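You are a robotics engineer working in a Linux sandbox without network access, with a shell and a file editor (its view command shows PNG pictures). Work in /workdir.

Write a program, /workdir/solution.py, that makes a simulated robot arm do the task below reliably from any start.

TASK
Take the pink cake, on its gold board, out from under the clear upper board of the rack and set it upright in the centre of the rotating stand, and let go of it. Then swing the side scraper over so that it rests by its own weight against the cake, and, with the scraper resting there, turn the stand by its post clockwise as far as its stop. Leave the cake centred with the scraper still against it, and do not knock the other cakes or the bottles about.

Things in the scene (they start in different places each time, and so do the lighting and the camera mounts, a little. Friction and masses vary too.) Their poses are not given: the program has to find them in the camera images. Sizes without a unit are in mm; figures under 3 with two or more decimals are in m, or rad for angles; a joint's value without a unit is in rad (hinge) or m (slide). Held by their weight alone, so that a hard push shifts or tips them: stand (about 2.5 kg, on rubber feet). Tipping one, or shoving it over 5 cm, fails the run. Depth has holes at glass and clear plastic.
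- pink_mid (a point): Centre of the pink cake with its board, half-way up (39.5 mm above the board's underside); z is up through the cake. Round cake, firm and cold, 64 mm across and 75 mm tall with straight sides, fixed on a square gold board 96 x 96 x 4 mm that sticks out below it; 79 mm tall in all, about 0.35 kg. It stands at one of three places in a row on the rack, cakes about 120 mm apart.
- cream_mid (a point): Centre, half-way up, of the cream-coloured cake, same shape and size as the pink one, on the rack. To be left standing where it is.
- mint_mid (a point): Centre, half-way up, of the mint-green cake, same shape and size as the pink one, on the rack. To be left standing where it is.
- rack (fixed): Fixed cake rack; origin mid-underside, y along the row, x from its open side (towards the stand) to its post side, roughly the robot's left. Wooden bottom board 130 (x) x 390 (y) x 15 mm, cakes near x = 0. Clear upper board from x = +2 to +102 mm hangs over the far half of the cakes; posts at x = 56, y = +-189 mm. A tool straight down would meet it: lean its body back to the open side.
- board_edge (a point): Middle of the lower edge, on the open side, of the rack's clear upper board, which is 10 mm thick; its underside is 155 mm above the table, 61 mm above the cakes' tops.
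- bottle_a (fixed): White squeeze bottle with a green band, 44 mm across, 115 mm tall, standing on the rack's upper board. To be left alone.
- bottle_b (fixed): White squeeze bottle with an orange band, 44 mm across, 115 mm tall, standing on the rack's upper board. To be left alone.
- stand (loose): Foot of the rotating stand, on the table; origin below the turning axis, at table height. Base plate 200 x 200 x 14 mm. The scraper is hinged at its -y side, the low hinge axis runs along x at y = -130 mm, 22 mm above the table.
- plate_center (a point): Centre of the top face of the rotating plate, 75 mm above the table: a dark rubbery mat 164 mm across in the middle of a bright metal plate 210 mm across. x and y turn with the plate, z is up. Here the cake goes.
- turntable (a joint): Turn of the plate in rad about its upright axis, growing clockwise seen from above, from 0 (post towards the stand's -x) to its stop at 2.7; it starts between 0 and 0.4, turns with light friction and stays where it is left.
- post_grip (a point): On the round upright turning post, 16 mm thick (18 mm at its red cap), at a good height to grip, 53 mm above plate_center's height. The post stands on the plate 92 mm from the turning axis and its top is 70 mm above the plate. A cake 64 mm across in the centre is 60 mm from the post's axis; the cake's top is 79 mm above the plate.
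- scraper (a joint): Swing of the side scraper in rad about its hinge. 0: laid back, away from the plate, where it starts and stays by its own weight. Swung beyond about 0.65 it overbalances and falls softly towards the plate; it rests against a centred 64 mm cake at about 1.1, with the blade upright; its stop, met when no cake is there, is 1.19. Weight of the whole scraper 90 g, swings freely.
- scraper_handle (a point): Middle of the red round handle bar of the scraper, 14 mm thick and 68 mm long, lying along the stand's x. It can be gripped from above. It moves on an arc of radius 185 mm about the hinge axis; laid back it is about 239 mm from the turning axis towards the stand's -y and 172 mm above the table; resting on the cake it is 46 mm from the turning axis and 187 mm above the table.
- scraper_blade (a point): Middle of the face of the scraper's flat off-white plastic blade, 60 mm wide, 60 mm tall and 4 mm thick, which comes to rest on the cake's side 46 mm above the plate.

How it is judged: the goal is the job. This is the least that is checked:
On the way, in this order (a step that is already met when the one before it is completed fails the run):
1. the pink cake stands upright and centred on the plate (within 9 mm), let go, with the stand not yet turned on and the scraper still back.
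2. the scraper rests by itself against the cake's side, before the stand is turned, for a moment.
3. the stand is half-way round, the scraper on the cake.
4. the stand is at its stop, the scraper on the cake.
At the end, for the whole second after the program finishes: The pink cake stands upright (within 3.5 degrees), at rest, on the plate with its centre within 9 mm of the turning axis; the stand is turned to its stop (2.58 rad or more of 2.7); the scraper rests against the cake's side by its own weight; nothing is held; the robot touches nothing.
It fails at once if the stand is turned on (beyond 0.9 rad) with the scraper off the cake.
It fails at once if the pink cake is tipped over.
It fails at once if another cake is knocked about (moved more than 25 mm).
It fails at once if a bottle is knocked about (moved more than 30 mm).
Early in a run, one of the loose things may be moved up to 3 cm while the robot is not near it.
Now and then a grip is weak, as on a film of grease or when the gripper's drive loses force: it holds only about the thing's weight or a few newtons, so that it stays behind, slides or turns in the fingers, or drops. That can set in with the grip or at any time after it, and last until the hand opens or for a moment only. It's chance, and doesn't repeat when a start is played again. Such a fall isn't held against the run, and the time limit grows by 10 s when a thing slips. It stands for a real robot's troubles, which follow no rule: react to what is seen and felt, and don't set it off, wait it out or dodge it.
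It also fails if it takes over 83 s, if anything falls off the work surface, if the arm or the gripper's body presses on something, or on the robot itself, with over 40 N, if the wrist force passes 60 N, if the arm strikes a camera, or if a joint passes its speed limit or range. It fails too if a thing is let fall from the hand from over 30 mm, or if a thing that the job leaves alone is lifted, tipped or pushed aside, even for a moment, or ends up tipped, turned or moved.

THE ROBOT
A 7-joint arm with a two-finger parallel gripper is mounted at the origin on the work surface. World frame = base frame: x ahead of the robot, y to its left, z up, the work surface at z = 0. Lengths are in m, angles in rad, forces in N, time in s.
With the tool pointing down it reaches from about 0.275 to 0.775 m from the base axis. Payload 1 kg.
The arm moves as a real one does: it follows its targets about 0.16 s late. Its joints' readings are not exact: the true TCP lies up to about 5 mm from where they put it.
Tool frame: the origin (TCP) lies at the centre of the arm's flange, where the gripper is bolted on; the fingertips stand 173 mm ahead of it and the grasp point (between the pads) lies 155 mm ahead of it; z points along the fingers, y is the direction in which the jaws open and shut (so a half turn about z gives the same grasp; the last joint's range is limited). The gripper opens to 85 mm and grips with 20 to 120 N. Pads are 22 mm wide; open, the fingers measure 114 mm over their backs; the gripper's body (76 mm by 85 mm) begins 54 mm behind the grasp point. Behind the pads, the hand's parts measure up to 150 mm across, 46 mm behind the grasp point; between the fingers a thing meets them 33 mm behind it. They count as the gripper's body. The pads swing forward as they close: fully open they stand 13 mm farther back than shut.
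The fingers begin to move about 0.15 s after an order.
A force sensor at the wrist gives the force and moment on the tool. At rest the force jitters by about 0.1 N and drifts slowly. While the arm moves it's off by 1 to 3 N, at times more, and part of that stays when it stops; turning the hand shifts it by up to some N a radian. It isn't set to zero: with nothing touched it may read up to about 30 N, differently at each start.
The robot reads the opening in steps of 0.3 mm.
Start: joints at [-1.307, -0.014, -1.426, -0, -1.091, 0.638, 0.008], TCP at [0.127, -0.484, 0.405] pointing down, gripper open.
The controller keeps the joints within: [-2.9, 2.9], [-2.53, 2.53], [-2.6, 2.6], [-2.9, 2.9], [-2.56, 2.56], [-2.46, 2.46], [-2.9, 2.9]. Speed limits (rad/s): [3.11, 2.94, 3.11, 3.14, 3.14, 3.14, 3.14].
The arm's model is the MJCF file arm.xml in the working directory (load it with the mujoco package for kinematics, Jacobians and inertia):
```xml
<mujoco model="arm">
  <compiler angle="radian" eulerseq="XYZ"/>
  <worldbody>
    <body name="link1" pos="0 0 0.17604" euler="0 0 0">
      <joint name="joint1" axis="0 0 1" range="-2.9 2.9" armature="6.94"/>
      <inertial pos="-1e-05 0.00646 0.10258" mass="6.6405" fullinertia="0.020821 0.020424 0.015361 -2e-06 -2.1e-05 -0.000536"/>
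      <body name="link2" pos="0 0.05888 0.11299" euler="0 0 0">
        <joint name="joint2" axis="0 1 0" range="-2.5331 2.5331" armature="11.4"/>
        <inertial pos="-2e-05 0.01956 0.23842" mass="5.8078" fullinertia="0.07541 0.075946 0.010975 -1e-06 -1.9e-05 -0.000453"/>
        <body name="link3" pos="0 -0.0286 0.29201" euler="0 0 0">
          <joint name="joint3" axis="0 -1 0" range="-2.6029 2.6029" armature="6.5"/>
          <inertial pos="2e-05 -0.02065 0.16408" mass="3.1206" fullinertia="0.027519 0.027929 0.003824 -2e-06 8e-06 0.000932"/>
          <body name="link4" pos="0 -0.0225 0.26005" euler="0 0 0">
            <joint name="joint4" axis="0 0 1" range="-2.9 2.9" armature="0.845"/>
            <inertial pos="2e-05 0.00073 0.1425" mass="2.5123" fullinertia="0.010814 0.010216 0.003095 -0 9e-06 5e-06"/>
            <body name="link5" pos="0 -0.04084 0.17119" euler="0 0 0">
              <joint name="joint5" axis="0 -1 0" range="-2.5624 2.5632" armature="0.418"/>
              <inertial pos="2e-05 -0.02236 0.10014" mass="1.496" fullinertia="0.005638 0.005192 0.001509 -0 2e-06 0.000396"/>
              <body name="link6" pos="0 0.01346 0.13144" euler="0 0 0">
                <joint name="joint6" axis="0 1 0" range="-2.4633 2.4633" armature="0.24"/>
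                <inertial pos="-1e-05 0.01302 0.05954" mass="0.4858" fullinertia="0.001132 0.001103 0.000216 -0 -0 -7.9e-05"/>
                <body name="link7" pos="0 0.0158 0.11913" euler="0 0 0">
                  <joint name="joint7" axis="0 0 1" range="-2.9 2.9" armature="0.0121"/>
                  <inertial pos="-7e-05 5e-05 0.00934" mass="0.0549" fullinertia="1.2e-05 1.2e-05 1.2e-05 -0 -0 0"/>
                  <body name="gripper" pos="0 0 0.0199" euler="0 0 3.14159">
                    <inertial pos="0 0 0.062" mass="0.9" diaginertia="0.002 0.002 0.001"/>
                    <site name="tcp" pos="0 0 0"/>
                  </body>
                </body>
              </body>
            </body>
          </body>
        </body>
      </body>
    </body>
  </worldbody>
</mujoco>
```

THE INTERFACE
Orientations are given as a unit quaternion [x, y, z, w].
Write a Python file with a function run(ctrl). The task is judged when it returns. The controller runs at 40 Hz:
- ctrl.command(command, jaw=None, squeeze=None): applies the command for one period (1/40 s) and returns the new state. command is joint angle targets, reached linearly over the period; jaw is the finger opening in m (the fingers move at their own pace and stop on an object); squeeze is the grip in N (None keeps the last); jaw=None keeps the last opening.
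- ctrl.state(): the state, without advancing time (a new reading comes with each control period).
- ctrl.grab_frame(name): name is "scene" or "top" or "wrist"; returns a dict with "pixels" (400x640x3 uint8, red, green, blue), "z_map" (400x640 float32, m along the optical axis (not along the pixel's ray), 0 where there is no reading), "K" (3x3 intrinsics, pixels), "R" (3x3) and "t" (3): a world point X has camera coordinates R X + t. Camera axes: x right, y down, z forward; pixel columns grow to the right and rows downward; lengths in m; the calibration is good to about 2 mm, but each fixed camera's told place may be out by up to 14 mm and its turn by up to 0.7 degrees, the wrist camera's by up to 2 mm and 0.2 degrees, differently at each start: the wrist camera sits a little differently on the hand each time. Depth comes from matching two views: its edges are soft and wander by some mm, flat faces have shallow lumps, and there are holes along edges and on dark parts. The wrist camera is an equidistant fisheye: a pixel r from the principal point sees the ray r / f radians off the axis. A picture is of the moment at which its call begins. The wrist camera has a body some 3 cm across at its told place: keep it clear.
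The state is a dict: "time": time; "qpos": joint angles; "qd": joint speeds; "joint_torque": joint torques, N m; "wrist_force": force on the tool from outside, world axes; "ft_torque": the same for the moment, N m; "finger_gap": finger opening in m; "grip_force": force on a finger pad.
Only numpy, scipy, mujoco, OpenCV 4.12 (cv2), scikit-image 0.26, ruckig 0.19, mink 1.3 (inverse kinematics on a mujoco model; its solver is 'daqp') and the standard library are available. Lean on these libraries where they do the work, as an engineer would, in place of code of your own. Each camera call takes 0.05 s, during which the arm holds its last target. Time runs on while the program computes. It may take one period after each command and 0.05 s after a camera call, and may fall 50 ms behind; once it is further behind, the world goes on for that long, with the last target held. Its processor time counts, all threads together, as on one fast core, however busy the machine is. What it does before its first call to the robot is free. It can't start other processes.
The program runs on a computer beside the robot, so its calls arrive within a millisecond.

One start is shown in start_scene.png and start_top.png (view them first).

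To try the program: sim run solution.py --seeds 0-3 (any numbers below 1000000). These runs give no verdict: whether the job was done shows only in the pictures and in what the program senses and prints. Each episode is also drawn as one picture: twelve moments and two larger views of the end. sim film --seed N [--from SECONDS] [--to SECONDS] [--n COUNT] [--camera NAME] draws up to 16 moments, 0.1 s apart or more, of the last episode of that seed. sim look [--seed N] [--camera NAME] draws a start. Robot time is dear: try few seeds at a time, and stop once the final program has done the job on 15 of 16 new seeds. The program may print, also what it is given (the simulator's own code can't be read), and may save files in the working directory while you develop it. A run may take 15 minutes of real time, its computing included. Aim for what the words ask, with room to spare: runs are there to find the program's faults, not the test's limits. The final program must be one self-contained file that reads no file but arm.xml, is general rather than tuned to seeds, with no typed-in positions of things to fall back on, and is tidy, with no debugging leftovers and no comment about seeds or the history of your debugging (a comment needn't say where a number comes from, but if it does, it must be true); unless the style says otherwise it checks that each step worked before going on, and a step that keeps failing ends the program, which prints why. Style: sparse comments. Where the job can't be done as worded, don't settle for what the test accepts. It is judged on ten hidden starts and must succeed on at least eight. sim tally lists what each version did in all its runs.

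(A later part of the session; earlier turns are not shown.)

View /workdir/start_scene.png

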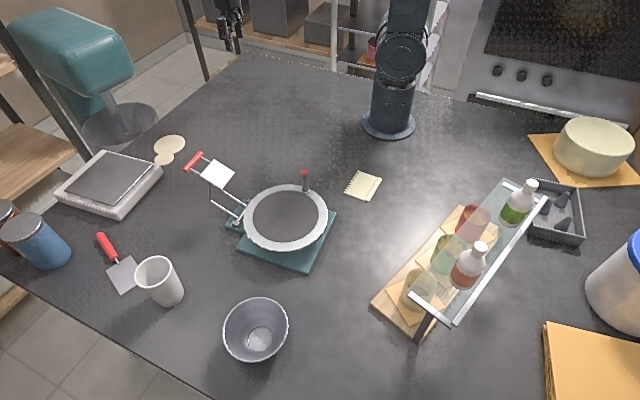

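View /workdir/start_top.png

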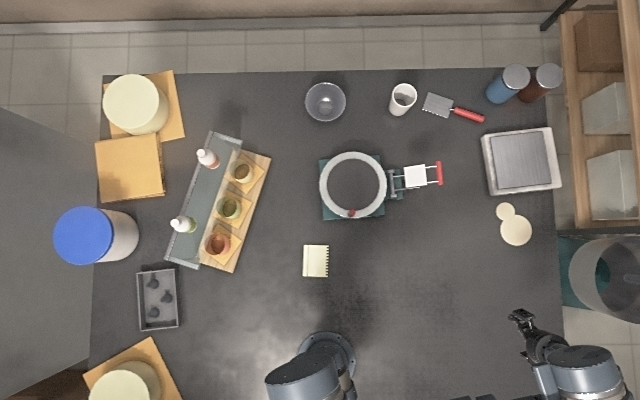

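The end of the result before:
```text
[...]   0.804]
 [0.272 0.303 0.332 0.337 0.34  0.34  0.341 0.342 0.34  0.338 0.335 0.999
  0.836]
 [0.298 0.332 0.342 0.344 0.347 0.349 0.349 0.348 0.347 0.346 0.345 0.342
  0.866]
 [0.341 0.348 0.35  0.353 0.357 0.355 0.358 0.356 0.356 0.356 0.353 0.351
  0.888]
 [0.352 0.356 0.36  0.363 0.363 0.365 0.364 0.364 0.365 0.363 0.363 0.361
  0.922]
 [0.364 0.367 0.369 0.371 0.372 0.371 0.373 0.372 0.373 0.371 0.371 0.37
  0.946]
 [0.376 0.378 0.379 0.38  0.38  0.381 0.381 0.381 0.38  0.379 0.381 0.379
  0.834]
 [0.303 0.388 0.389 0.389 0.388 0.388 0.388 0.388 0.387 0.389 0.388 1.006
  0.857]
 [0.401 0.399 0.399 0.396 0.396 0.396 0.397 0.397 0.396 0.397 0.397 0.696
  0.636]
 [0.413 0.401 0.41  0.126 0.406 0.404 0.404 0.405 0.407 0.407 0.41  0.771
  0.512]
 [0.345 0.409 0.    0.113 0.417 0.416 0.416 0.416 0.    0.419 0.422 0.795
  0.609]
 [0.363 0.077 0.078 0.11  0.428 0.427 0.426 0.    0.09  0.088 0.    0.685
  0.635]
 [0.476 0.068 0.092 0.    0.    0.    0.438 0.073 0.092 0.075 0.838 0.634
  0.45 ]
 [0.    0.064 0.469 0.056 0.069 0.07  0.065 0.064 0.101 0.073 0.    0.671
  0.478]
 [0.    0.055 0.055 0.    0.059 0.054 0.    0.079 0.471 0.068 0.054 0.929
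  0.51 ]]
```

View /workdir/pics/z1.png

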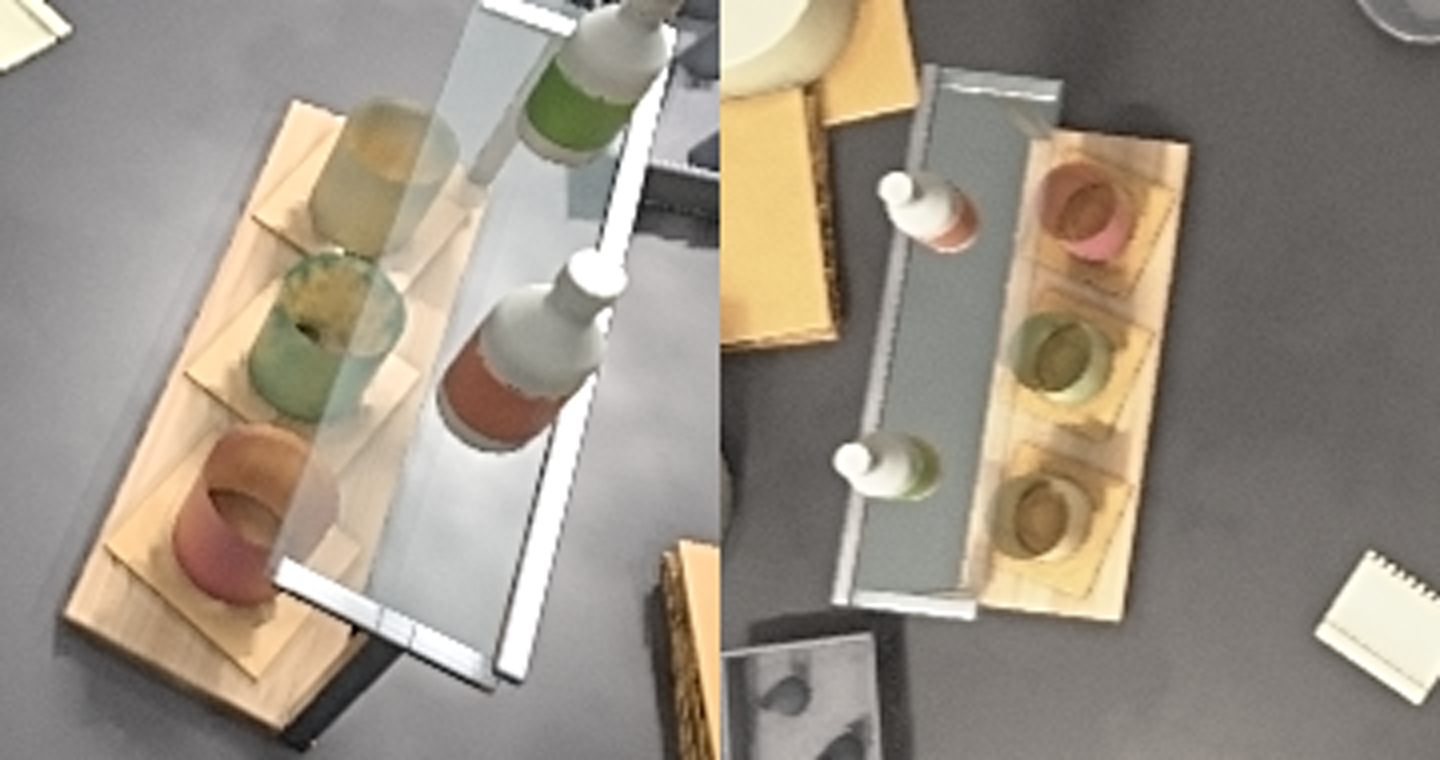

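```bash
cd /workdir; cat > base.py <<'E'
import cv2
import mink
import mujoco
import numpy as np
from ruckig import InputParameter, Ruckig, Trajectory
from scipy import ndimage
from scipy.interpolate import CubicSpline
from scipy.optimize import least_squares
from scipy.spatial.transform import Rotation

cv2.setNumThreads(1)

DT = 0.025
GRASP = 0.155
JOINT_SPEED = np.array([1.3, 1.0, 1.2, 1.6, 1.6, 1.6, 2.0])
POSTURE = np.array([0.0, 0.0, -1.43, 0.0, -1.09, 0.64, 0.0])

PLATE_Z, PLATE_R, MAT_R = 0.075, 0.105, 0.082
SHELF_Z = 0.160


class Failure(Exception):
    pass


def unit(angle):
    return np.array([np.cos(angle), np.sin(angle)])


def wrap(angle):
    return (angle + np.pi) % (2 * np.pi) - np.pi


def pose(xy, z, heading, lean=0.0):
    """Grasp point, heading of the camera's side of the hand, and lean of the fingers that way."""
    return np.array([xy[0], xy[1], z, heading, lean])


def orientation(p):
    return Rotation.from_euler("ZYX", [p[3], -p[4], np.pi])


class Arm:
    def __init__(self, ctrl):
        self.ctrl = ctrl
        model = mujoco.MjModel.from_xml_path("arm.xml")
        model.jnt_range *= 0.98
        self.config = mink.Configuration(model)
        self.reach = mink.FrameTask("tcp", "site", position_cost=1.0, orientation_cost=0.5)
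        self.rest = mink.PostureTask(model, cost=2e-3 * np.array([0, 1, 1, 0.5, 1, 1, 0]), gain=0.5)
        self.rest.set_target(POSTURE)
        self.limits = [mink.ConfigurationLimit(model)]
        self.state = ctrl.state()
        self.q = np.array(self.state["qpos"])
        point, R = self.hand()
        self.pose = pose(point, point[2], np.arctan2(R[1, 0], R[0, 0]))

    def hand(self):
        """Measured grasp point and tool axes."""
        self.config.update(np.array(self.state["qpos"]))
        T = self.config.get_transform_frame_to_world("tcp", "site")
        R = T.rotation().as_matrix()
        return T.translation() + GRASP * R[:, 2], R

    def solve(self, p, seed):
        R = orientation(p).as_matrix()
        self.reach.set_target(mink.SE3.from_rotation_and_translation(
            mink.SO3.from_matrix(R), p[:3] - GRASP * R[:, 2]))
        self.config.update(seed)
        for _ in range(30):
            step = mink.solve_ik(self.config, [self.reach, self.rest], 1.0, "daqp",
                                 damping=1e-6, limits=self.limits)
            size = np.abs(step).max()
            self.config.integrate_inplace(step, min(1.0, 0.3 / (size + 1e-9)))
            if size < 1e-3:
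                break
        if np.linalg.norm(self.reach.compute_error(self.config)) > 2e-3:
            raise Failure(f"the arm cannot reach {np.round(p, 3)}")
        return self.config.q

    def hold(self, seconds, jaw=None, squeeze=None):
        for _ in range(max(1, round(seconds / DT))):
            self.state = self.ctrl.command(self.q, jaw=jaw, squeeze=squeeze)

    def follow(self, poses, speed, stop=None, accel=0.8):
        """Move smoothly through poses; returns True if stop() cut the move short."""
        poses = np.vstack([self.pose, poses])
        steps = np.linalg.norm(np.diff(poses, axis=0) * [1, 1, 1, 0.15, 0.2], axis=1)
        poses = poses[np.r_[True, steps > 1e-5]]
        if len(poses) < 2:
            return False
        knots = np.r_[0, np.cumsum(steps[steps > 1e-5])]
        length = knots[-1]
        path = CubicSpline(knots, poses, bc_type="natural")
        samples = np.linspace(0, length, 3 + int(length / 0.03))
        joints = [self.q]
        for s in samples[1:]:
            joints.append(self.solve(path(s), joints[-1]))
        joints = CubicSpline(samples, joints)
        rates = np.abs(joints(np.linspace(0, length, 100), 1)).max(axis=0)
        top = np.min(JOINT_SPEED / (rates + 1e-9))
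        limits = InputParameter(1)
        limits.target_position = [length]
        limits.max_velocity = [min(speed, top)]
        limits.max_acceleration = [min(accel, 2.5 * top)]
        limits.max_jerk = [6 * limits.max_acceleration[0]]
        timing = Trajectory(1)
        Ruckig(1).calculate(limits, timing)
        for t in np.arange(DT, timing.duration + DT, DT):
            s = timing.at_time(min(t, timing.duration))[0][0]
            self.q, self.pose = joints(s), path(s)
            self.hold(DT)
            if stop and stop():
                return True
        return False

    def move(self, target, speed=0.4, **options):
        return self.follow([target], speed, **options)

    def look(self, camera="wrist", settle=0.3):
        self.hold(settle)
        return View(self.ctrl.grab_frame(camera), camera == "wrist")


class View:
    rays = {}

    def __init__(self, frame, fisheye):
        self.rgb, self.depth = frame["pixels"], frame["z_map"]
        self.K, self.R, self.t = (np.array(frame[k], float) for k in "KRt")
        self.fisheye = fisheye
        self.origin = -self.R.T @ self.t
        self.focal, self.centre = np.diag(self.K)[:2], self.K[:2, 2]
        self.hsv = cv2.cvtColor(self.rgb, cv2.COLOR_RGB2HSV)

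    def ray(self, uv):
        """World directions of pixels, scaled to unit depth."""
        xy = (uv - self.centre) / self.focal
        if self.fisheye:
            r = np.maximum(np.linalg.norm(xy, axis=-1, keepdims=True), 1e-9)
            xy = xy * np.tan(r) / r
        return np.concatenate([xy, np.ones_like(xy[..., :1])], axis=-1) @ self.R

    def project(self, points):
        c = points @ self.R.T + self.t
        if self.fisheye:
            r = np.maximum(np.linalg.norm(c[..., :2], axis=-1, keepdims=True), 1e-9)
            return c[..., :2] / r * np.arctan2(r, c[..., 2:]) * self.focal + self.centre
        return c[..., :2] / c[..., 2:] * self.focal + self.centre

    def points(self, mask):
        v, u = np.nonzero(mask & (self.depth > 0))
        return self.origin + self.ray(np.c_[u, v]) * self.depth[v, u, None]

    def on_level(self, uv, z):
        ray = self.ray(uv)
        return self.origin[:2] + ray[..., :2] * (z - self.origin[2]) / ray[..., 2:]

    def sample(self, image, points, interpolation=cv2.INTER_LINEAR):
        uv = self.project(points).astype(np.float32)
        return cv2.remap(image, uv[..., 0], uv[..., 1], interpolation)


def survey(view):
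    """Rough centre of the plate, and middle and heading of the rack, from the top camera."""
    grid = np.zeros(view.depth.shape, bool)
    grid[::4, ::4] = True
    cloud = view.points(grid)
    table = cloud[(np.abs(cloud[:, 2]) < 0.04) & (np.hypot(cloud[:, 0], cloud[:, 1]) < 0.7)]
    A = np.c_[table[:, :2], np.ones(len(table))]
    keep = np.ones(len(table), bool)
    for band in (0.012, 0.006, 0.004):
        plane = np.linalg.lstsq(A[keep], table[keep, 2], rcond=None)[0]
        keep = np.abs(A @ plane - table[:, 2]) < band

    cell = 0.005
    xy = np.moveaxis(np.mgrid[-0.9:0.9:cell, -0.9:0.9:cell], 0, -1)
    level = np.dstack([xy, xy @ plane[:2] + plane[2] + PLATE_Z])
    depth = view.sample(view.depth, level, cv2.INTER_NEAREST)
    flat = np.abs(depth - (level @ view.R[2] + view.t[2])) < 0.012
    grey = view.sample(view.hsv[..., 2], level).astype(np.float32)
    radius = np.hypot(*np.mgrid[-28:29, -28:29]) * cell

    def mean(image, inner, outer):
        ring = ((radius >= inner) & (radius < outer)).astype(np.float32)
        return cv2.filter2D(image.astype(np.float32), -1, ring / ring.sum())

    score = mean(flat, 0, PLATE_R) - mean(flat, PLATE_R + 0.005, PLATE_R + 0.03)
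    score *= mean(grey, MAT_R + 0.003, PLATE_R - 0.003) > mean(grey, 0, MAT_R - 0.005)
    best = np.unravel_index(np.argmax(score), score.shape)
    if score[best] < 0.7:
        raise Failure("the top camera does not show the stand")
    plate = xy[best]

    # The clear board is a 100 x 390 mm hole in the depth image.
    holes = cv2.morphologyEx((view.depth == 0).astype(np.uint8), cv2.MORPH_OPEN, np.ones((5, 5)))
    holes = cv2.morphologyEx(holes, cv2.MORPH_CLOSE, np.ones((7, 7)))
    found = []
    for contour in cv2.findContours(holes, cv2.RETR_EXTERNAL, cv2.CHAIN_APPROX_NONE)[0]:
        outline = view.on_level(contour[:, 0], SHELF_Z + plane[2]).astype(np.float32)
        corners = cv2.boxPoints(cv2.minAreaRect(outline)).astype(float)
        across, along = sorted(np.diff(corners[:3], axis=0), key=np.linalg.norm)
        misfit = np.hypot(np.linalg.norm(across) - 0.100, np.linalg.norm(along) - 0.390)
        found.append((misfit, corners.mean(axis=0), across))
    if not found or min(f[0] for f in found) > 0.07:
        raise Failure("the top camera does not show the rack")
    misfit, middle, across = min(found, key=lambda f: f[0])
    across *= np.sign(across @ (middle - plate))
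    heading = np.arctan2(across[1], across[0])
    print(score[best], misfit)
    return plate, middle - 0.052 * unit(heading), heading
E
cat > t1.py <<'E'
from base import *
import pickle,time
np.set_printoptions(precision=3,suppress=True,linewidth=150)
class C:
    q=np.array([-1.307,-0.014,-1.426,0,-1.091,0.638,0.008]);n=0
    def state(s): return {'qpos':s.q}
    def command(s,q,**k): s.q=q;s.n+=1;return s.state()
for i in range(6):
    D=pickle.load(open(f'data/s{i}.pkl','rb'))
    t=time.time();pl,rk,h=survey(View(D['top'],False));print(pl,rk,h,time.time()-t)
    c=C();a=Arm(c)
    def mv(p):
        t=time.time();n=c.n;a.move(p);print(p,a.q,round((c.n-n)*DT,2),round(time.time()-t,3),a.config.data.xpos[[3,5,6]].ravel())
    if i<2:
        mv(pose(pl-[0.05,0],.27,0,0))
        mv(pose(rk-.15*unit(h),.18,h,.87))
        for y in(-.12,.12):
            mv(pose(rk-.1*unit(h)+y*unit(h+1.57),.1,h,.87))
            mv(pose(rk+y*unit(h+1.57),.075,h,.87))
        mv(pose(pl,.14,h,.87))
        mv(pose(pl+[0,-.24],.18,0,0))
        mv(pose(pl+[-.092,0],.13,0,.2))
        mv(pose(pl+[0,.092],.13,-1.57,.2))
        mv(pose(pl+[.083,.04],.13,-2.6,.2))
E
python t1.py
```

```text
0.9196494 0.007719439367044985
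[ 0.545 -0.085] [0.516 0.284] 1.192237235226683 0.06644701957702637
[ 0.495 -0.085  0.27   0.     0.   ] [-0.162 -0.008 -1.379 -0.    -1.097  0.674 -0.162] 2.12 0.008 [ 0.002  0.03   0.581  0.409 -0.101  0.667  0.492 -0.101  0.564]
[0.461 0.145 0.18  1.192 0.87 ] [-0.412 -0.273 -2.089  0.88  -1.141  0.297 -1.781] 1.7 0.005 [-0.06   0.059  0.57   0.297 -0.15   0.435  0.371 -0.072  0.358]
[0.591 0.147 0.1   1.192 0.87 ] [-0.285  0.241 -1.773  0.943 -0.885  0.338 -1.866] 1.12 0.003 [ 0.075  0.009  0.573  0.423 -0.141  0.358  0.5   -0.069  0.278]
[0.628 0.24  0.075 1.192 0.87 ] [-0.09   0.363 -1.692  1.001 -0.783  0.272 -1.796] 0.93 0.003 [ 0.106  0.021  0.562  0.466 -0.056  0.33   0.538  0.023  0.253]
[0.368 0.236 0.1   1.192 0.87 ] [-0.263 -0.512 -2.463  0.93  -1.222  0.022 -1.799] 1.6 0.005 [-0.13   0.066  0.544  0.232 -0.08   0.353  0.278  0.019  0.278]
[0.405 0.329 0.075 1.192 0.87 ] [ 0.082 -0.291 -2.372  1.046 -0.927 -0.014 -1.728] 0.93 0.003 [-0.086  0.023  0.569  0.275  0.01   0.327  0.316  0.111  0.253]
[ 0.545 -0.085  0.14   1.192  0.87 ] [-0.714  0.32  -1.567  0.807 -1.011  0.599 -2.025] 1.78 0.006 [ 0.089 -0.037  0.566  0.359 -0.338  0.404  0.452 -0.3    0.319]
[ 0.545 -0.325  0.18   0.     0.   ] [-0.532  0.409 -1.126 -0.    -0.878  0.728 -0.532] 1.73 0.006 [ 0.115 -0.033  0.557  0.455 -0.306  0.572  0.537 -0.339  0.474]
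[ 0.453 -0.085  0.13   0.     0.2  ] [-0.215 -0.287 -1.931  0.044 -1.055  0.247 -0.223] 1.4 0.005 [-0.074  0.047  0.569  0.332 -0.106  0.536  0.391 -0.1    0.417]
[ 0.545  0.007  0.13  -1.57   0.2  ] [ 0.165  0.194 -1.485 -0.198 -0.965  0.533  1.753] 1.7 0.005 [0.051 0.039 0.576 0.485 0.048 0.537 0.548 0.05  0.421]
[ 0.628 -0.045  0.13  -2.6    0.2  ] [-0.001  0.593 -1.009 -0.104 -0.848  0.863  2.593] 1.15 0.004 [ 0.163  0.03   0.531  0.594 -0.034  0.522  0.678 -0.031  0.42 ]
0.8867787 0.007591912348893672
[ 0.535 -0.125] [0.491 0.334] 1.4378617586323748 0.05456233024597168
[ 0.485 -0.125  0.27   0.     0.   ] [-0.245 -0.013 -1.383 -0.    -1.099  0.673 -0.245] 2.05 0.006 [ 0.004  0.03   0.581  0.398 -0.134  0.667  0.481 -0.14   0.564]
[0.471 0.185 0.18  1.438 0.87 ] [-0.287 -0.061 -1.897  0.858 -1.097  0.418 -1.871] 1.98 0.006 [-0.009  0.034  0.58   0.369 -0.129  0.438  0.435 -0.047  0.358]
[0.597 0.219 0.1   1.438 0.87 ] [-0.149  0.404 -1.57   0.907 -0.874  0.452 -1.895] 1.07 0.004 [ 0.118  0.013  0.557  0.491 -0.091  0.359  0.56  -0.013  0.278]
[0.61  0.318 0.075 1.438 0.87 ] [ 0.03   0.488 -1.527  0.959 -0.79   0.381 -1.828] 0.93 0.003 [ 0.136  0.034  0.547  0.512 -0.     0.331  0.575  0.086  0.253]
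[0.359 0.251 0.1   1.438 0.87 ] [-0.206 -0.309 -2.308  0.896 -1.161  0.192 -1.949] 1.48 0.005 [-0.081  0.048  0.567  0.281 -0.077  0.359  0.322  0.019  0.278]
[0.372 0.35  0.075 1.438 0.87 ] [ 0.097 -0.175 -2.271  1.007 -0.969  0.108 -1.865] 0.93 0.003 [-0.054  0.025  0.577  0.305  0.016  0.331  0.336  0.118  0.253]
[ 0.535 -0.125  0.14   1.438  0.87 ] [-0.721  0.523 -1.298  0.717 -1.007  0.818 -2.157] 1.95 0.007 [ 0.129 -0.073  0.542  0.403 -0.385  0.409  0.495 -0.355  0.32 ]
[ 0.535 -0.365  0.18   0.     0.   ] [-0.593  0.449 -1.08  -0.    -0.859  0.753 -0.593] 1.75 0.006 [ 0.122 -0.046  0.552  0.444 -0.339  0.57   0.526 -0.378  0.474]
[ 0.443 -0.125  0.13   0.     0.2  ] [-0.323 -0.284 -1.928  0.065 -1.057  0.251 -0.334] 1.45 0.005 [-0.068  0.055  0.569  0.32  -0.142  0.535  0.38  -0.14   0.417]
[ 0.535 -0.033  0.13  -1.57   0.2  ] [ 0.094  0.153 -1.529 -0.2   -0.974  0.507  1.685] 1.73 0.005 [0.041 0.034 0.578 0.475 0.013 0.538 0.537 0.01  0.421]
[ 0.618 -0.085  0.13  -2.6    0.2  ] [-0.06   0.568 -1.041 -0.114 -0.859  0.839  2.535] 1.15 0.005 [ 0.159  0.021  0.535  0.585 -0.068  0.524  0.667 -0.071  0.42 ]
0.88458735 0.00707092352743516
[ 0.575 -0.125] [0.5   0.287] 1.218449422116474 0.05341315269470215
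0.9035793 0.00867109307041412
[ 0.55  -0.135] [0.48  0.272] 1.3443820970581193 0.04422712326049805
0.89335287 0.0049882036459085064
[ 0.535 -0.125] [0.515 0.295] 1.208100385844571 0.04342365264892578
0.8977356 0.007897129263773124
[ 0.56  -0.145] [0.516 0.308] 1.2655595460472298 0.04350137710571289
```

```bash
cd /workdir; sed -i 's/np.array(\[0, 1, 1, 0.5, 1, 1, 0\])/np.array([0, 1, 1.5, 0.5, 1, 1, 0])/; /print(score\[best\]/d' base.py
cat > rec.py <<'E'

import pickle as _pk
class _Rec:
    def __init__(s,c): s.c=c; s.frames=[]; s.log=[]
    def state(s): return s.c.state()
    def command(s,q,jaw=None,squeeze=None):
        st=s.c.command(q,jaw=jaw,squeeze=squeeze); s.log.append((np.array(q),jaw,st)); return st
    def grab_frame(s,n):
        st=s.c.state(); f=s.c.grab_frame(n); s.frames.append((n,st,f)); return f
_run=run
def run(ctrl):
    r=_Rec(ctrl)
    try: _run(r)
    finally:
        k=int(abs(r.frames[0][2]['t'][0]*1e6))%100000
        k={642:0,29061:1,12577:2,3024:3,13851:4,6564:5}.get(k,k)
        print('record',k,'t',ctrl.state()['time'])
        _pk.dump((r.frames,r.log),open(f'data/{TAG}{k}.pkl','wb'))
E
cat > e1.py <<'E'
TAG='a'
def run(ctrl):
    a=Arm(ctrl)
    pl,rk,h=survey(a.look('top',0))
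    a.move(pose(pl+[-.05,-.07],.25,0,0)); a.look()
    a.move(pose(pl-.03*unit(h),.23,h,.6)); a.look()
    a.move(pose(pl,.18,h,.87)); a.look()
    a.move(pose(rk-.15*unit(h),.18,h,.87)); a.look()
    for g in (.064,.04,.02,.085):
        a.hold(.8,jaw=g); a.look()
    for y in (-.12,0,.12):
        a.move(pose(rk-.11*unit(h)+y*unit(h+1.57),.11,h,.87)); a.look()
E
cat base.py e1.py rec.py > dev.py; sim run dev.py --seeds 0-1
cat > show.py <<'E'
import pickle,sys,numpy as np,cv2
F,L=pickle.load(open(f'data/{sys.argv[1]}.pkl','rb'))
idx=[int(x) for x in sys.argv[2].split(',')] if len(sys.argv)>2 else range(len(F))
ims=[]
for i in idx:
    im=F[i][2]['pixels'][...,::-1].copy();cv2.putText(im,f"{i} t={F[i][1]['time']:.1f}",(5,20),0,.6,(0,255,255),2);ims.append(im)
nc=2 if len(ims)<=6 else 3
while len(ims)%nc: ims.append(ims[0]*0)
cv2.imwrite('pics/v.png',np.vstack([np.hstack(ims[i:i+nc]) for i in range(0,len(ims),nc)]))
E
python show.py a0
```

View /workdir/pics/v.png

```text
seed 0: ran (17.0 s)
  peaks (forces smoothed over 0.04 s; joint_speed as a share of its limit): {'wrist_N': 1.12, 'joint_speed': 0.59}
  printed:
    record 0 t 15.7
seed 1: ran (17.2 s)
  peaks (forces smoothed over 0.04 s; joint_speed as a share of its limit): {'wrist_N': 0.98, 'joint_speed': 0.57}
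  printed:
    record 1 t 15.9
seed 0 drawn, picture: /workdir/pics/film_8_0.png
seed 1 drawn, picture: /workdir/pics/film_8_1.png
2 run
```

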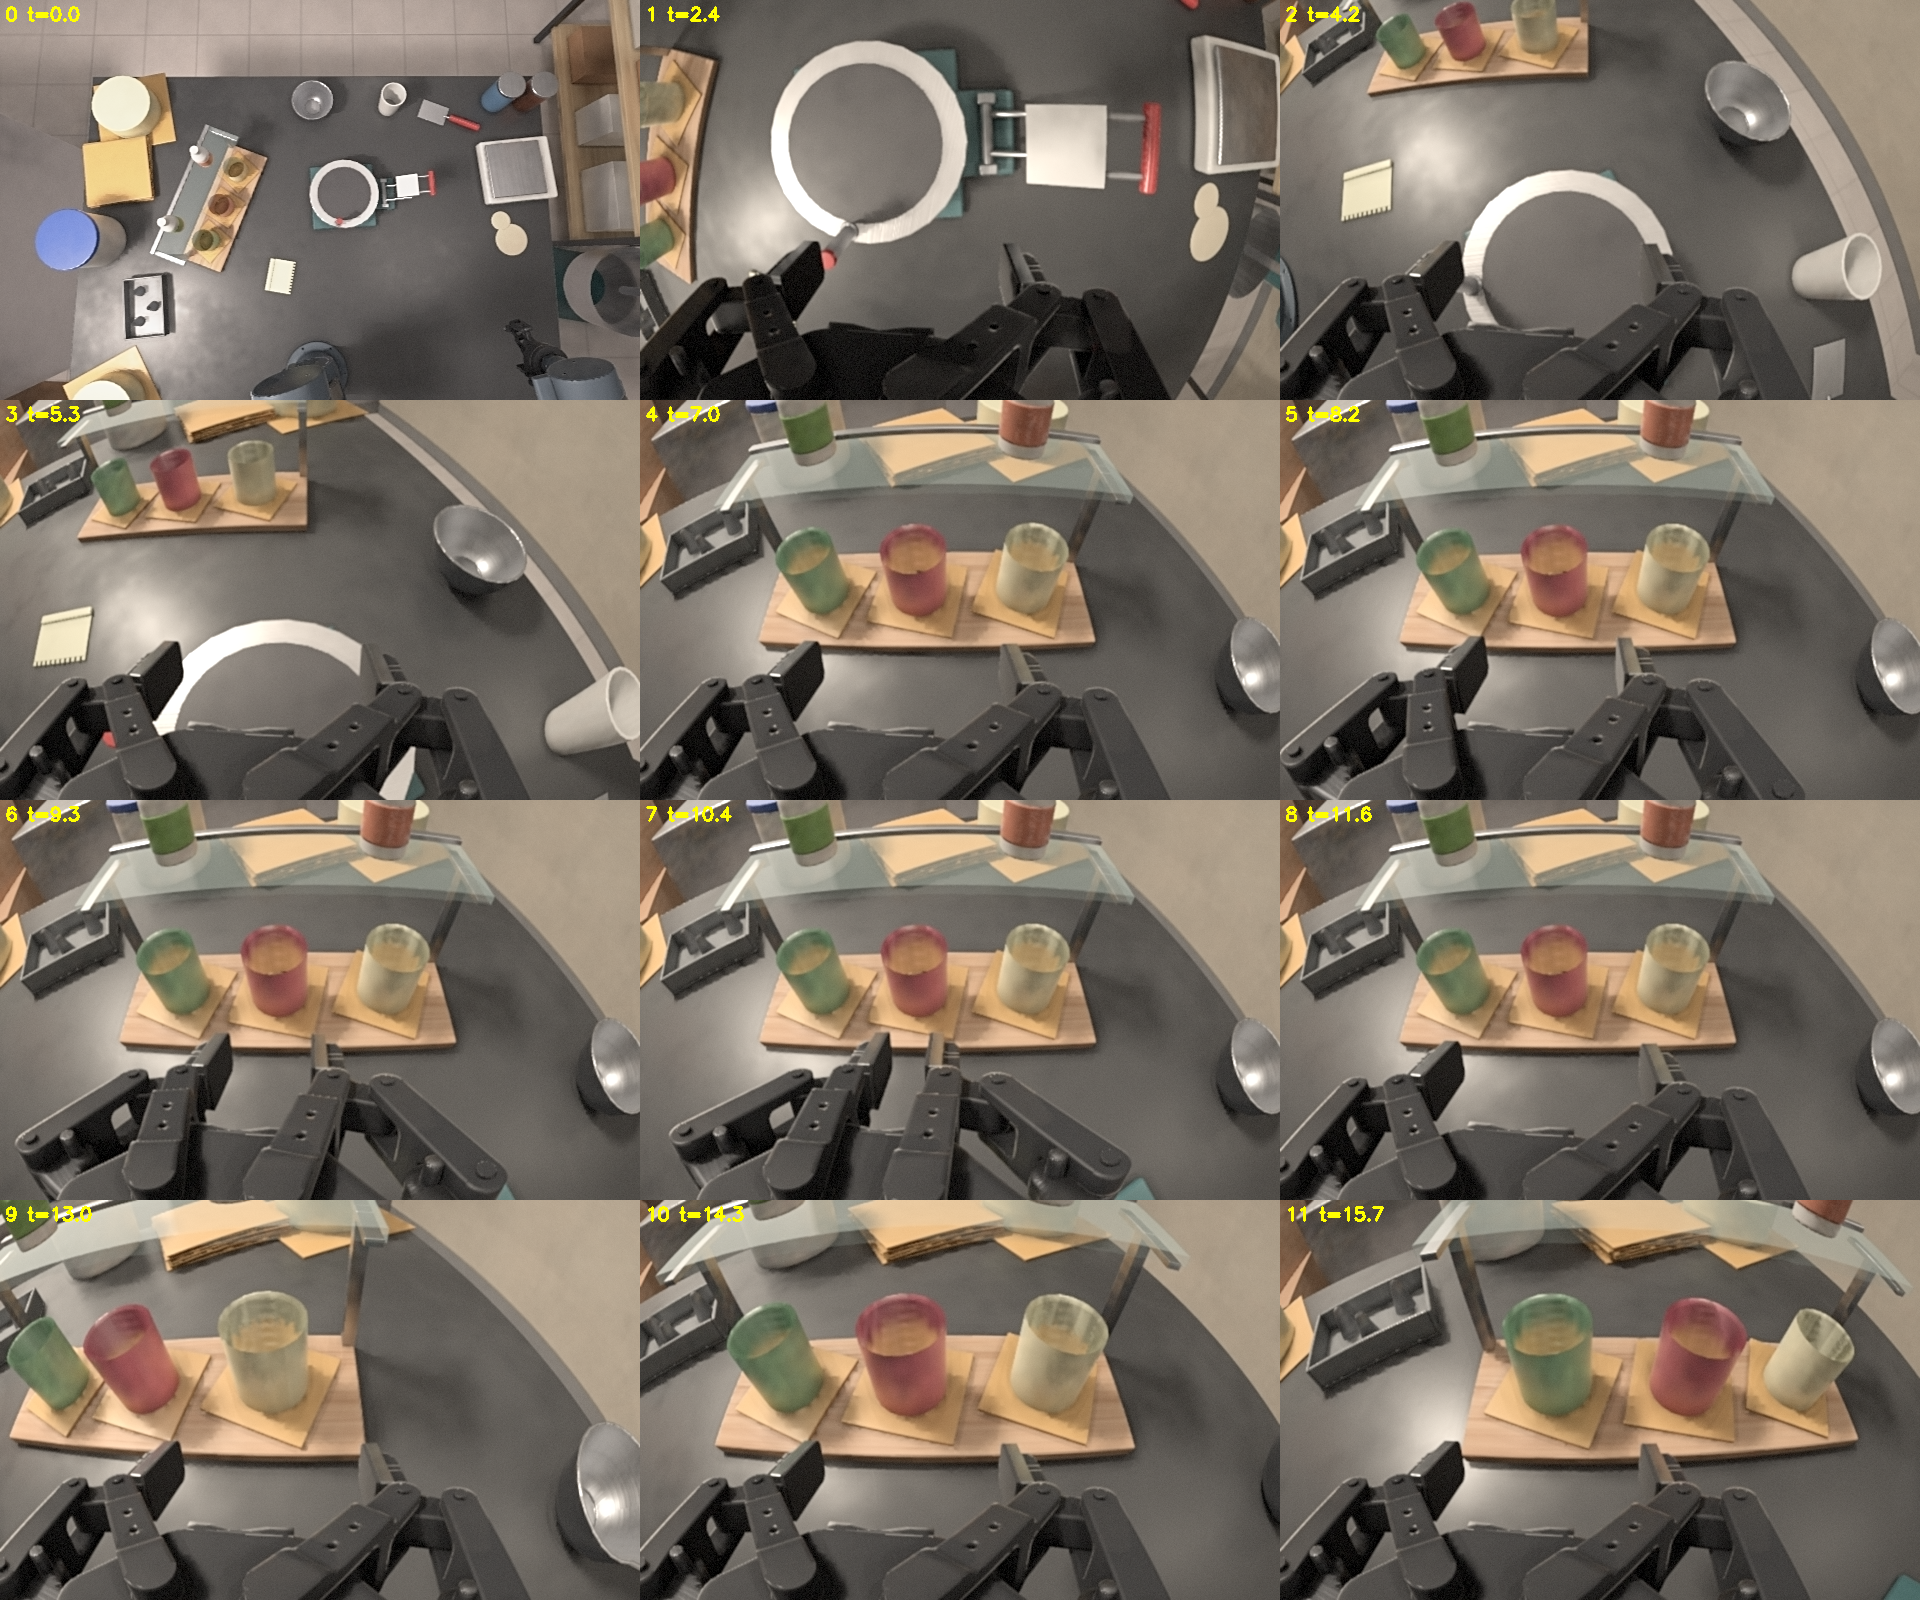

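```bash
cd /workdir; cat > t2.py <<'E'
from base import *
import pickle
np.set_printoptions(precision=4,suppress=True,linewidth=150)
F,L=pickle.load(open('data/a0.pkl','rb'))
class C:
    def __init__(s,st): s.st=st
    def state(s): return s.st
def scat(P,col,c,scale=4000,n=600):
    im=np.full((n,n,3),255,np.uint8)
    for k in range(-7,8):
        g=int(n/2+k*.01*scale);cv2.line(im,(g,0),(g,n),(220,220,220) if k else (0,0,0));cv2.line(im,(0,g),(n,g),(220,220,220) if k else (0,0,0))
    uv=((P-c)*[scale,-scale]+n/2).astype(int);ok=((uv>=0)&(uv<n-1)).all(1)
    for d in ((0,0),(0,1),(1,0)): im[uv[ok,1]+d[0],uv[ok,0]+d[1]]=col[ok]
    return im
if __name__=='__main__':
  ims=[]
  for i in (5,8):
    n,st,f=F[i];v=View(f,True);p,R=Arm(C(st)).hand();print(st['finger_gap'])
    m=(v.depth>0)&(v.depth<.15);P=(v.points(m)-p)@R;col=cv2.applyColorMap(np.clip((P[:,0]+.01)/.05*255,0,255).astype(np.uint8),cv2.COLORMAP_TURBO)[:,0]
    ims.append(scat(P[:,1:],col,[0,-.03]))
  v=View(F[10][2],True);m=v.depth>0;P=v.points(m);col=v.rgb[m][:,::-1];hsv=v.hsv[m]
  pk=((hsv[:,0]>160)|(hsv[:,0]<4))&(hsv[:,1]>80)&(P[:,2]<.11)&(P[:,2]>.03);c=np.median(P[pk],0);print(c,np.percentile(hsv[pk],[1,10,50,90,99],axis=0))
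  h=1.192;Q=np.c_[(P[:,:2]-c[:2])@unit(h),(P[:,:2]-c[:2])@unit(h+np.pi/2),P[:,2]]
  s=(Q[:,2]>.028)&(Q[:,2]<.11);ims.append(scat(Q[s][:,:2],col[s],[.02,0]))
  s=abs(Q[:,1])<.01;ims.append(scat(Q[s][:,[0,2]],col[s],[.02,.05]))
  ims.append(cv2.resize(v.rgb[70:270,170:370,::-1],(600,600),interpolation=cv2.INTER_CUBIC))
  d=cv2.applyColorMap(np.clip((v.depth-.13)/.2*255,0,255).astype(np.uint8),cv2.COLORMAP_TURBO);d[v.depth==0]=0
  ims.append(cv2.resize(d[70:270,170:370],(600,600)))
  cv2.imwrite('pics/v.png',np.vstack([np.hstack(ims[:3]),np.hstack(ims[3:])]))
  for i in range(0,len(L),12): print(L[i][2]['time'],L[i][2]['wrist_force'],L[i][2]['finger_gap'],(L[i][0]-L[i][2]['qpos']))
E
python t2.py
```

View /workdir/pics/v.png

```text
0.064052
0.084956
[0.5048 0.2634 0.0786] [[  0.  84. 106.]
 [  0. 102. 120.]
 [  2. 115. 133.]
 [179. 122. 155.]
 [179. 129. 165.]]
0.025 [  3.5076   6.5947 -11.1117] 0.085492 [-0. -0.  0. -0. -0. -0.  0.]
0.375 [  2.4039   6.6967 -10.3051] 0.085492 [ 0.0286 -0.0205 -0.0186 -0.     -0.0141 -0.0127 -0.012 ]
0.675 [  1.2492   6.6354 -10.8303] 0.085492 [ 0.094  -0.0413 -0.0344 -0.     -0.0307 -0.0242 -0.0291]
0.975 [  1.5533   6.0226 -11.6571] 0.085492 [ 0.123  -0.0149 -0.0125 -0.0001 -0.0134 -0.0103 -0.0249]
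1.275 [  1.7726   6.8118 -11.2449] 0.085492 [ 0.1216  0.0283  0.0227 -0.0001  0.0182  0.0133 -0.0259]
1.575 [  2.0962   6.8163 -11.2401] 0.085492 [ 0.1017  0.0629  0.053  -0.0001  0.0428  0.0353 -0.0372]
1.875 [  3.3754   6.5522 -11.1525] 0.085492 [ 0.0388  0.0408  0.0359 -0.0001  0.0295  0.0263 -0.0235]
2.175 [  2.4081   6.4535 -11.3587] 0.085492 [ 0.0022  0.0053  0.0045 -0.0001  0.0034  0.0032 -0.0019]
2.525 [  2.2615   6.1385 -11.3435] 0.085492 [ 0.0009  0.0005  0.0002  0.0002  0.0003 -0.0005 -0.0015]
2.825 [  2.4221   6.4147 -10.9437] 0.085492 [-0.0138 -0.0454 -0.0486  0.0288 -0.0103 -0.0595 -0.1105]
3.125 [  2.3849   6.1458 -11.488 ] 0.085492 [-0.077  -0.0297 -0.0495  0.1175 -0.0107 -0.0576 -0.2732]
3.425 [  2.0958   5.3631 -10.5328] 0.085492 [-0.0751  0.0767  0.0285  0.1246  0.0016  0.0574 -0.2689]
3.725 [  2.1515   5.2247 -11.6306] 0.085492 [-0.0164  0.0478  0.0334  0.0357  0.0081  0.049  -0.0863]
4.025 [  2.5211   5.9072 -11.5449] 0.085492 [-0.0035  0.0023  0.0025  0.0029  0.0006  0.0034 -0.0036]
4.375 [  2.5853   5.6401 -11.7688] 0.085492 [-0.004   0.0044 -0.0035  0.0081 -0.0005 -0.0021 -0.0054]
4.675 [  2.8892   4.4807 -11.0786] 0.085492 [-0.0316  0.0415 -0.0416  0.0741 -0.0097 -0.0214 -0.0595]
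4.975 [  2.8756   5.1147 -12.2967] 0.085492 [-0.0084  0.0178 -0.0137  0.0276 -0.0053 -0.007  -0.0263]
5.275 [  2.7169   5.3452 -11.6067] 0.085492 [-0.0005  0.0007 -0.0026  0.0009 -0.0012 -0.0011 -0.0008]
5.625 [  2.759    5.5135 -11.3525] 0.085492 [ 0.0061 -0.0185 -0.0206  0.0015 -0.0099 -0.0156  0.0021]
5.925 [  3.7774   4.9038 -10.3954] 0.085492 [ 0.0406 -0.0933 -0.0987  0.0099 -0.0445 -0.0765  0.0179]
6.225 [  1.782    4.3701 -11.2071] 0.085492 [ 0.0706 -0.1109 -0.1068  0.0158 -0.0414 -0.0905  0.0429]
6.525 [  1.9081   5.2576 -11.8452] 0.085492 [ 0.0368 -0.0406 -0.0335  0.0063 -0.0115 -0.0367  0.0267]
6.825 [  2.8011   5.6514 -11.7116] 0.085492 [ 0.0029 -0.003  -0.0019  0.0004 -0.0007 -0.0019  0.002 ]
7.175 [  2.5855   5.8191 -11.6927] 0.085492 [ 0.0008 -0.001  -0.0004  0.0001 -0.     -0.      0.0001]
7.475 [  2.8892   5.5938 -11.8856] 0.064052 [ 0.0001 -0.0001 -0.0001  0.     -0.      0.      0.    ]
7.775 [  2.9403   5.6729 -11.8522] 0.064052 [ 0. -0. -0.  0. -0.  0.  0.]
8.075 [  3.035    5.7117 -11.8352] 0.064052 [-0.  0.  0.  0. -0.  0.  0.]
8.425 [  3.0136   5.6792 -11.9191] 0.054672 [-0.  0. -0.  0. -0.  0.  0.]
8.725 [  2.9844   5.6417 -11.8232] 0.039932 [ 0. -0. -0.  0. -0.  0. -0.]
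9.025 [  2.9578   5.629  -11.7748] 0.039932 [ 0.  0. -0.  0. -0.  0.  0.]
9.375 [  2.9903   5.647  -11.7712] 0.039932 [-0.  0. -0.  0. -0.  0.  0.]
9.675 [  2.8729   5.5348 -11.786 ] 0.0201 [ 0.  0. -0.  0. -0.  0.  0.]
9.975 [  2.8889   5.582  -11.7731] 0.0201 [ 0.  0.  0.  0. -0.  0. -0.]
10.275 [  2.9435   5.5114 -11.7024] 0.0201 [-0. -0.  0.  0. -0.  0.  0.]
10.625 [  2.8898   5.6018 -11.7271] 0.0201 [ 0.  0. -0.  0. -0.  0.  0.]
10.925 [  2.894    5.5839 -11.7922] 0.059228 [-0.  0. -0.  0. -0.  0.  0.]
11.225 [  2.9798   5.5671 -11.7163] 0.084956 [ 0.  0. -0.  0. -0.  0.  0.]
11.525 [  2.8944   5.5474 -11.762 ] 0.084956 [-0. -0.  0.  0. -0.  0. -0.]
11.875 [  2.6518   5.1343 -11.7428] 0.084956 [ 0.0072  0.0279  0.0144  0.0027  0.0201  0.0055 -0.0055]
12.175 [  2.5403   5.6045 -11.8816] 0.084956 [ 0.0295  0.1251  0.0773  0.0131  0.079   0.0303 -0.0203]
12.475 [  2.4837   6.2193 -11.3537] 0.084956 [ 0.017   0.0851  0.0642  0.0089  0.0528  0.0281 -0.0103]
12.775 [  3.0365   5.9348 -12.0831] 0.084956 [ 0.0006  0.0062  0.007   0.0006  0.0055  0.0047 -0.0016]
13.125 [  2.7866   5.5567 -11.4428] 0.084956 [ 0.0003  0.0014  0.0003  0.     -0.0001 -0.0001 -0.0004]
13.425 [  3.9267   5.9518 -11.1398] 0.084956 [-0.0017 -0.0689 -0.077   0.0018 -0.0374 -0.0406 -0.0078]
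13.725 [  1.8272   6.0995 -11.8197] 0.084956 [-0.0044 -0.0918 -0.0935  0.0008 -0.0509 -0.0531 -0.0043]
14.025 [  1.9107   5.6858 -11.7793] 0.084956 [-0.0045 -0.0125 -0.0113  0.     -0.0088 -0.0097 -0.0001]
14.325 [  2.8333   5.7005 -11.7295] 0.084956 [-0.0007 -0.0031 -0.0027  0.     -0.0009 -0.0007 -0.    ]
14.675 [  3.532    5.5293 -11.8584] 0.084956 [-0.0003 -0.0443 -0.0425 -0.0006 -0.0255 -0.0237  0.0015]
14.975 [  2.4557   6.0307 -11.8121] 0.084956 [ 0.0007 -0.1077 -0.0911 -0.007  -0.0733 -0.0645  0.0155]
15.275 [  2.379    5.854  -11.9518] 0.084956 [ 0.003  -0.0273 -0.0206 -0.0079 -0.0258 -0.0232  0.0092]
15.575 [  2.8141   5.2677 -11.5721] 0.084956 [ 0.0025 -0.001  -0.0014 -0.0021 -0.0011 -0.0007  0.001 ]
```

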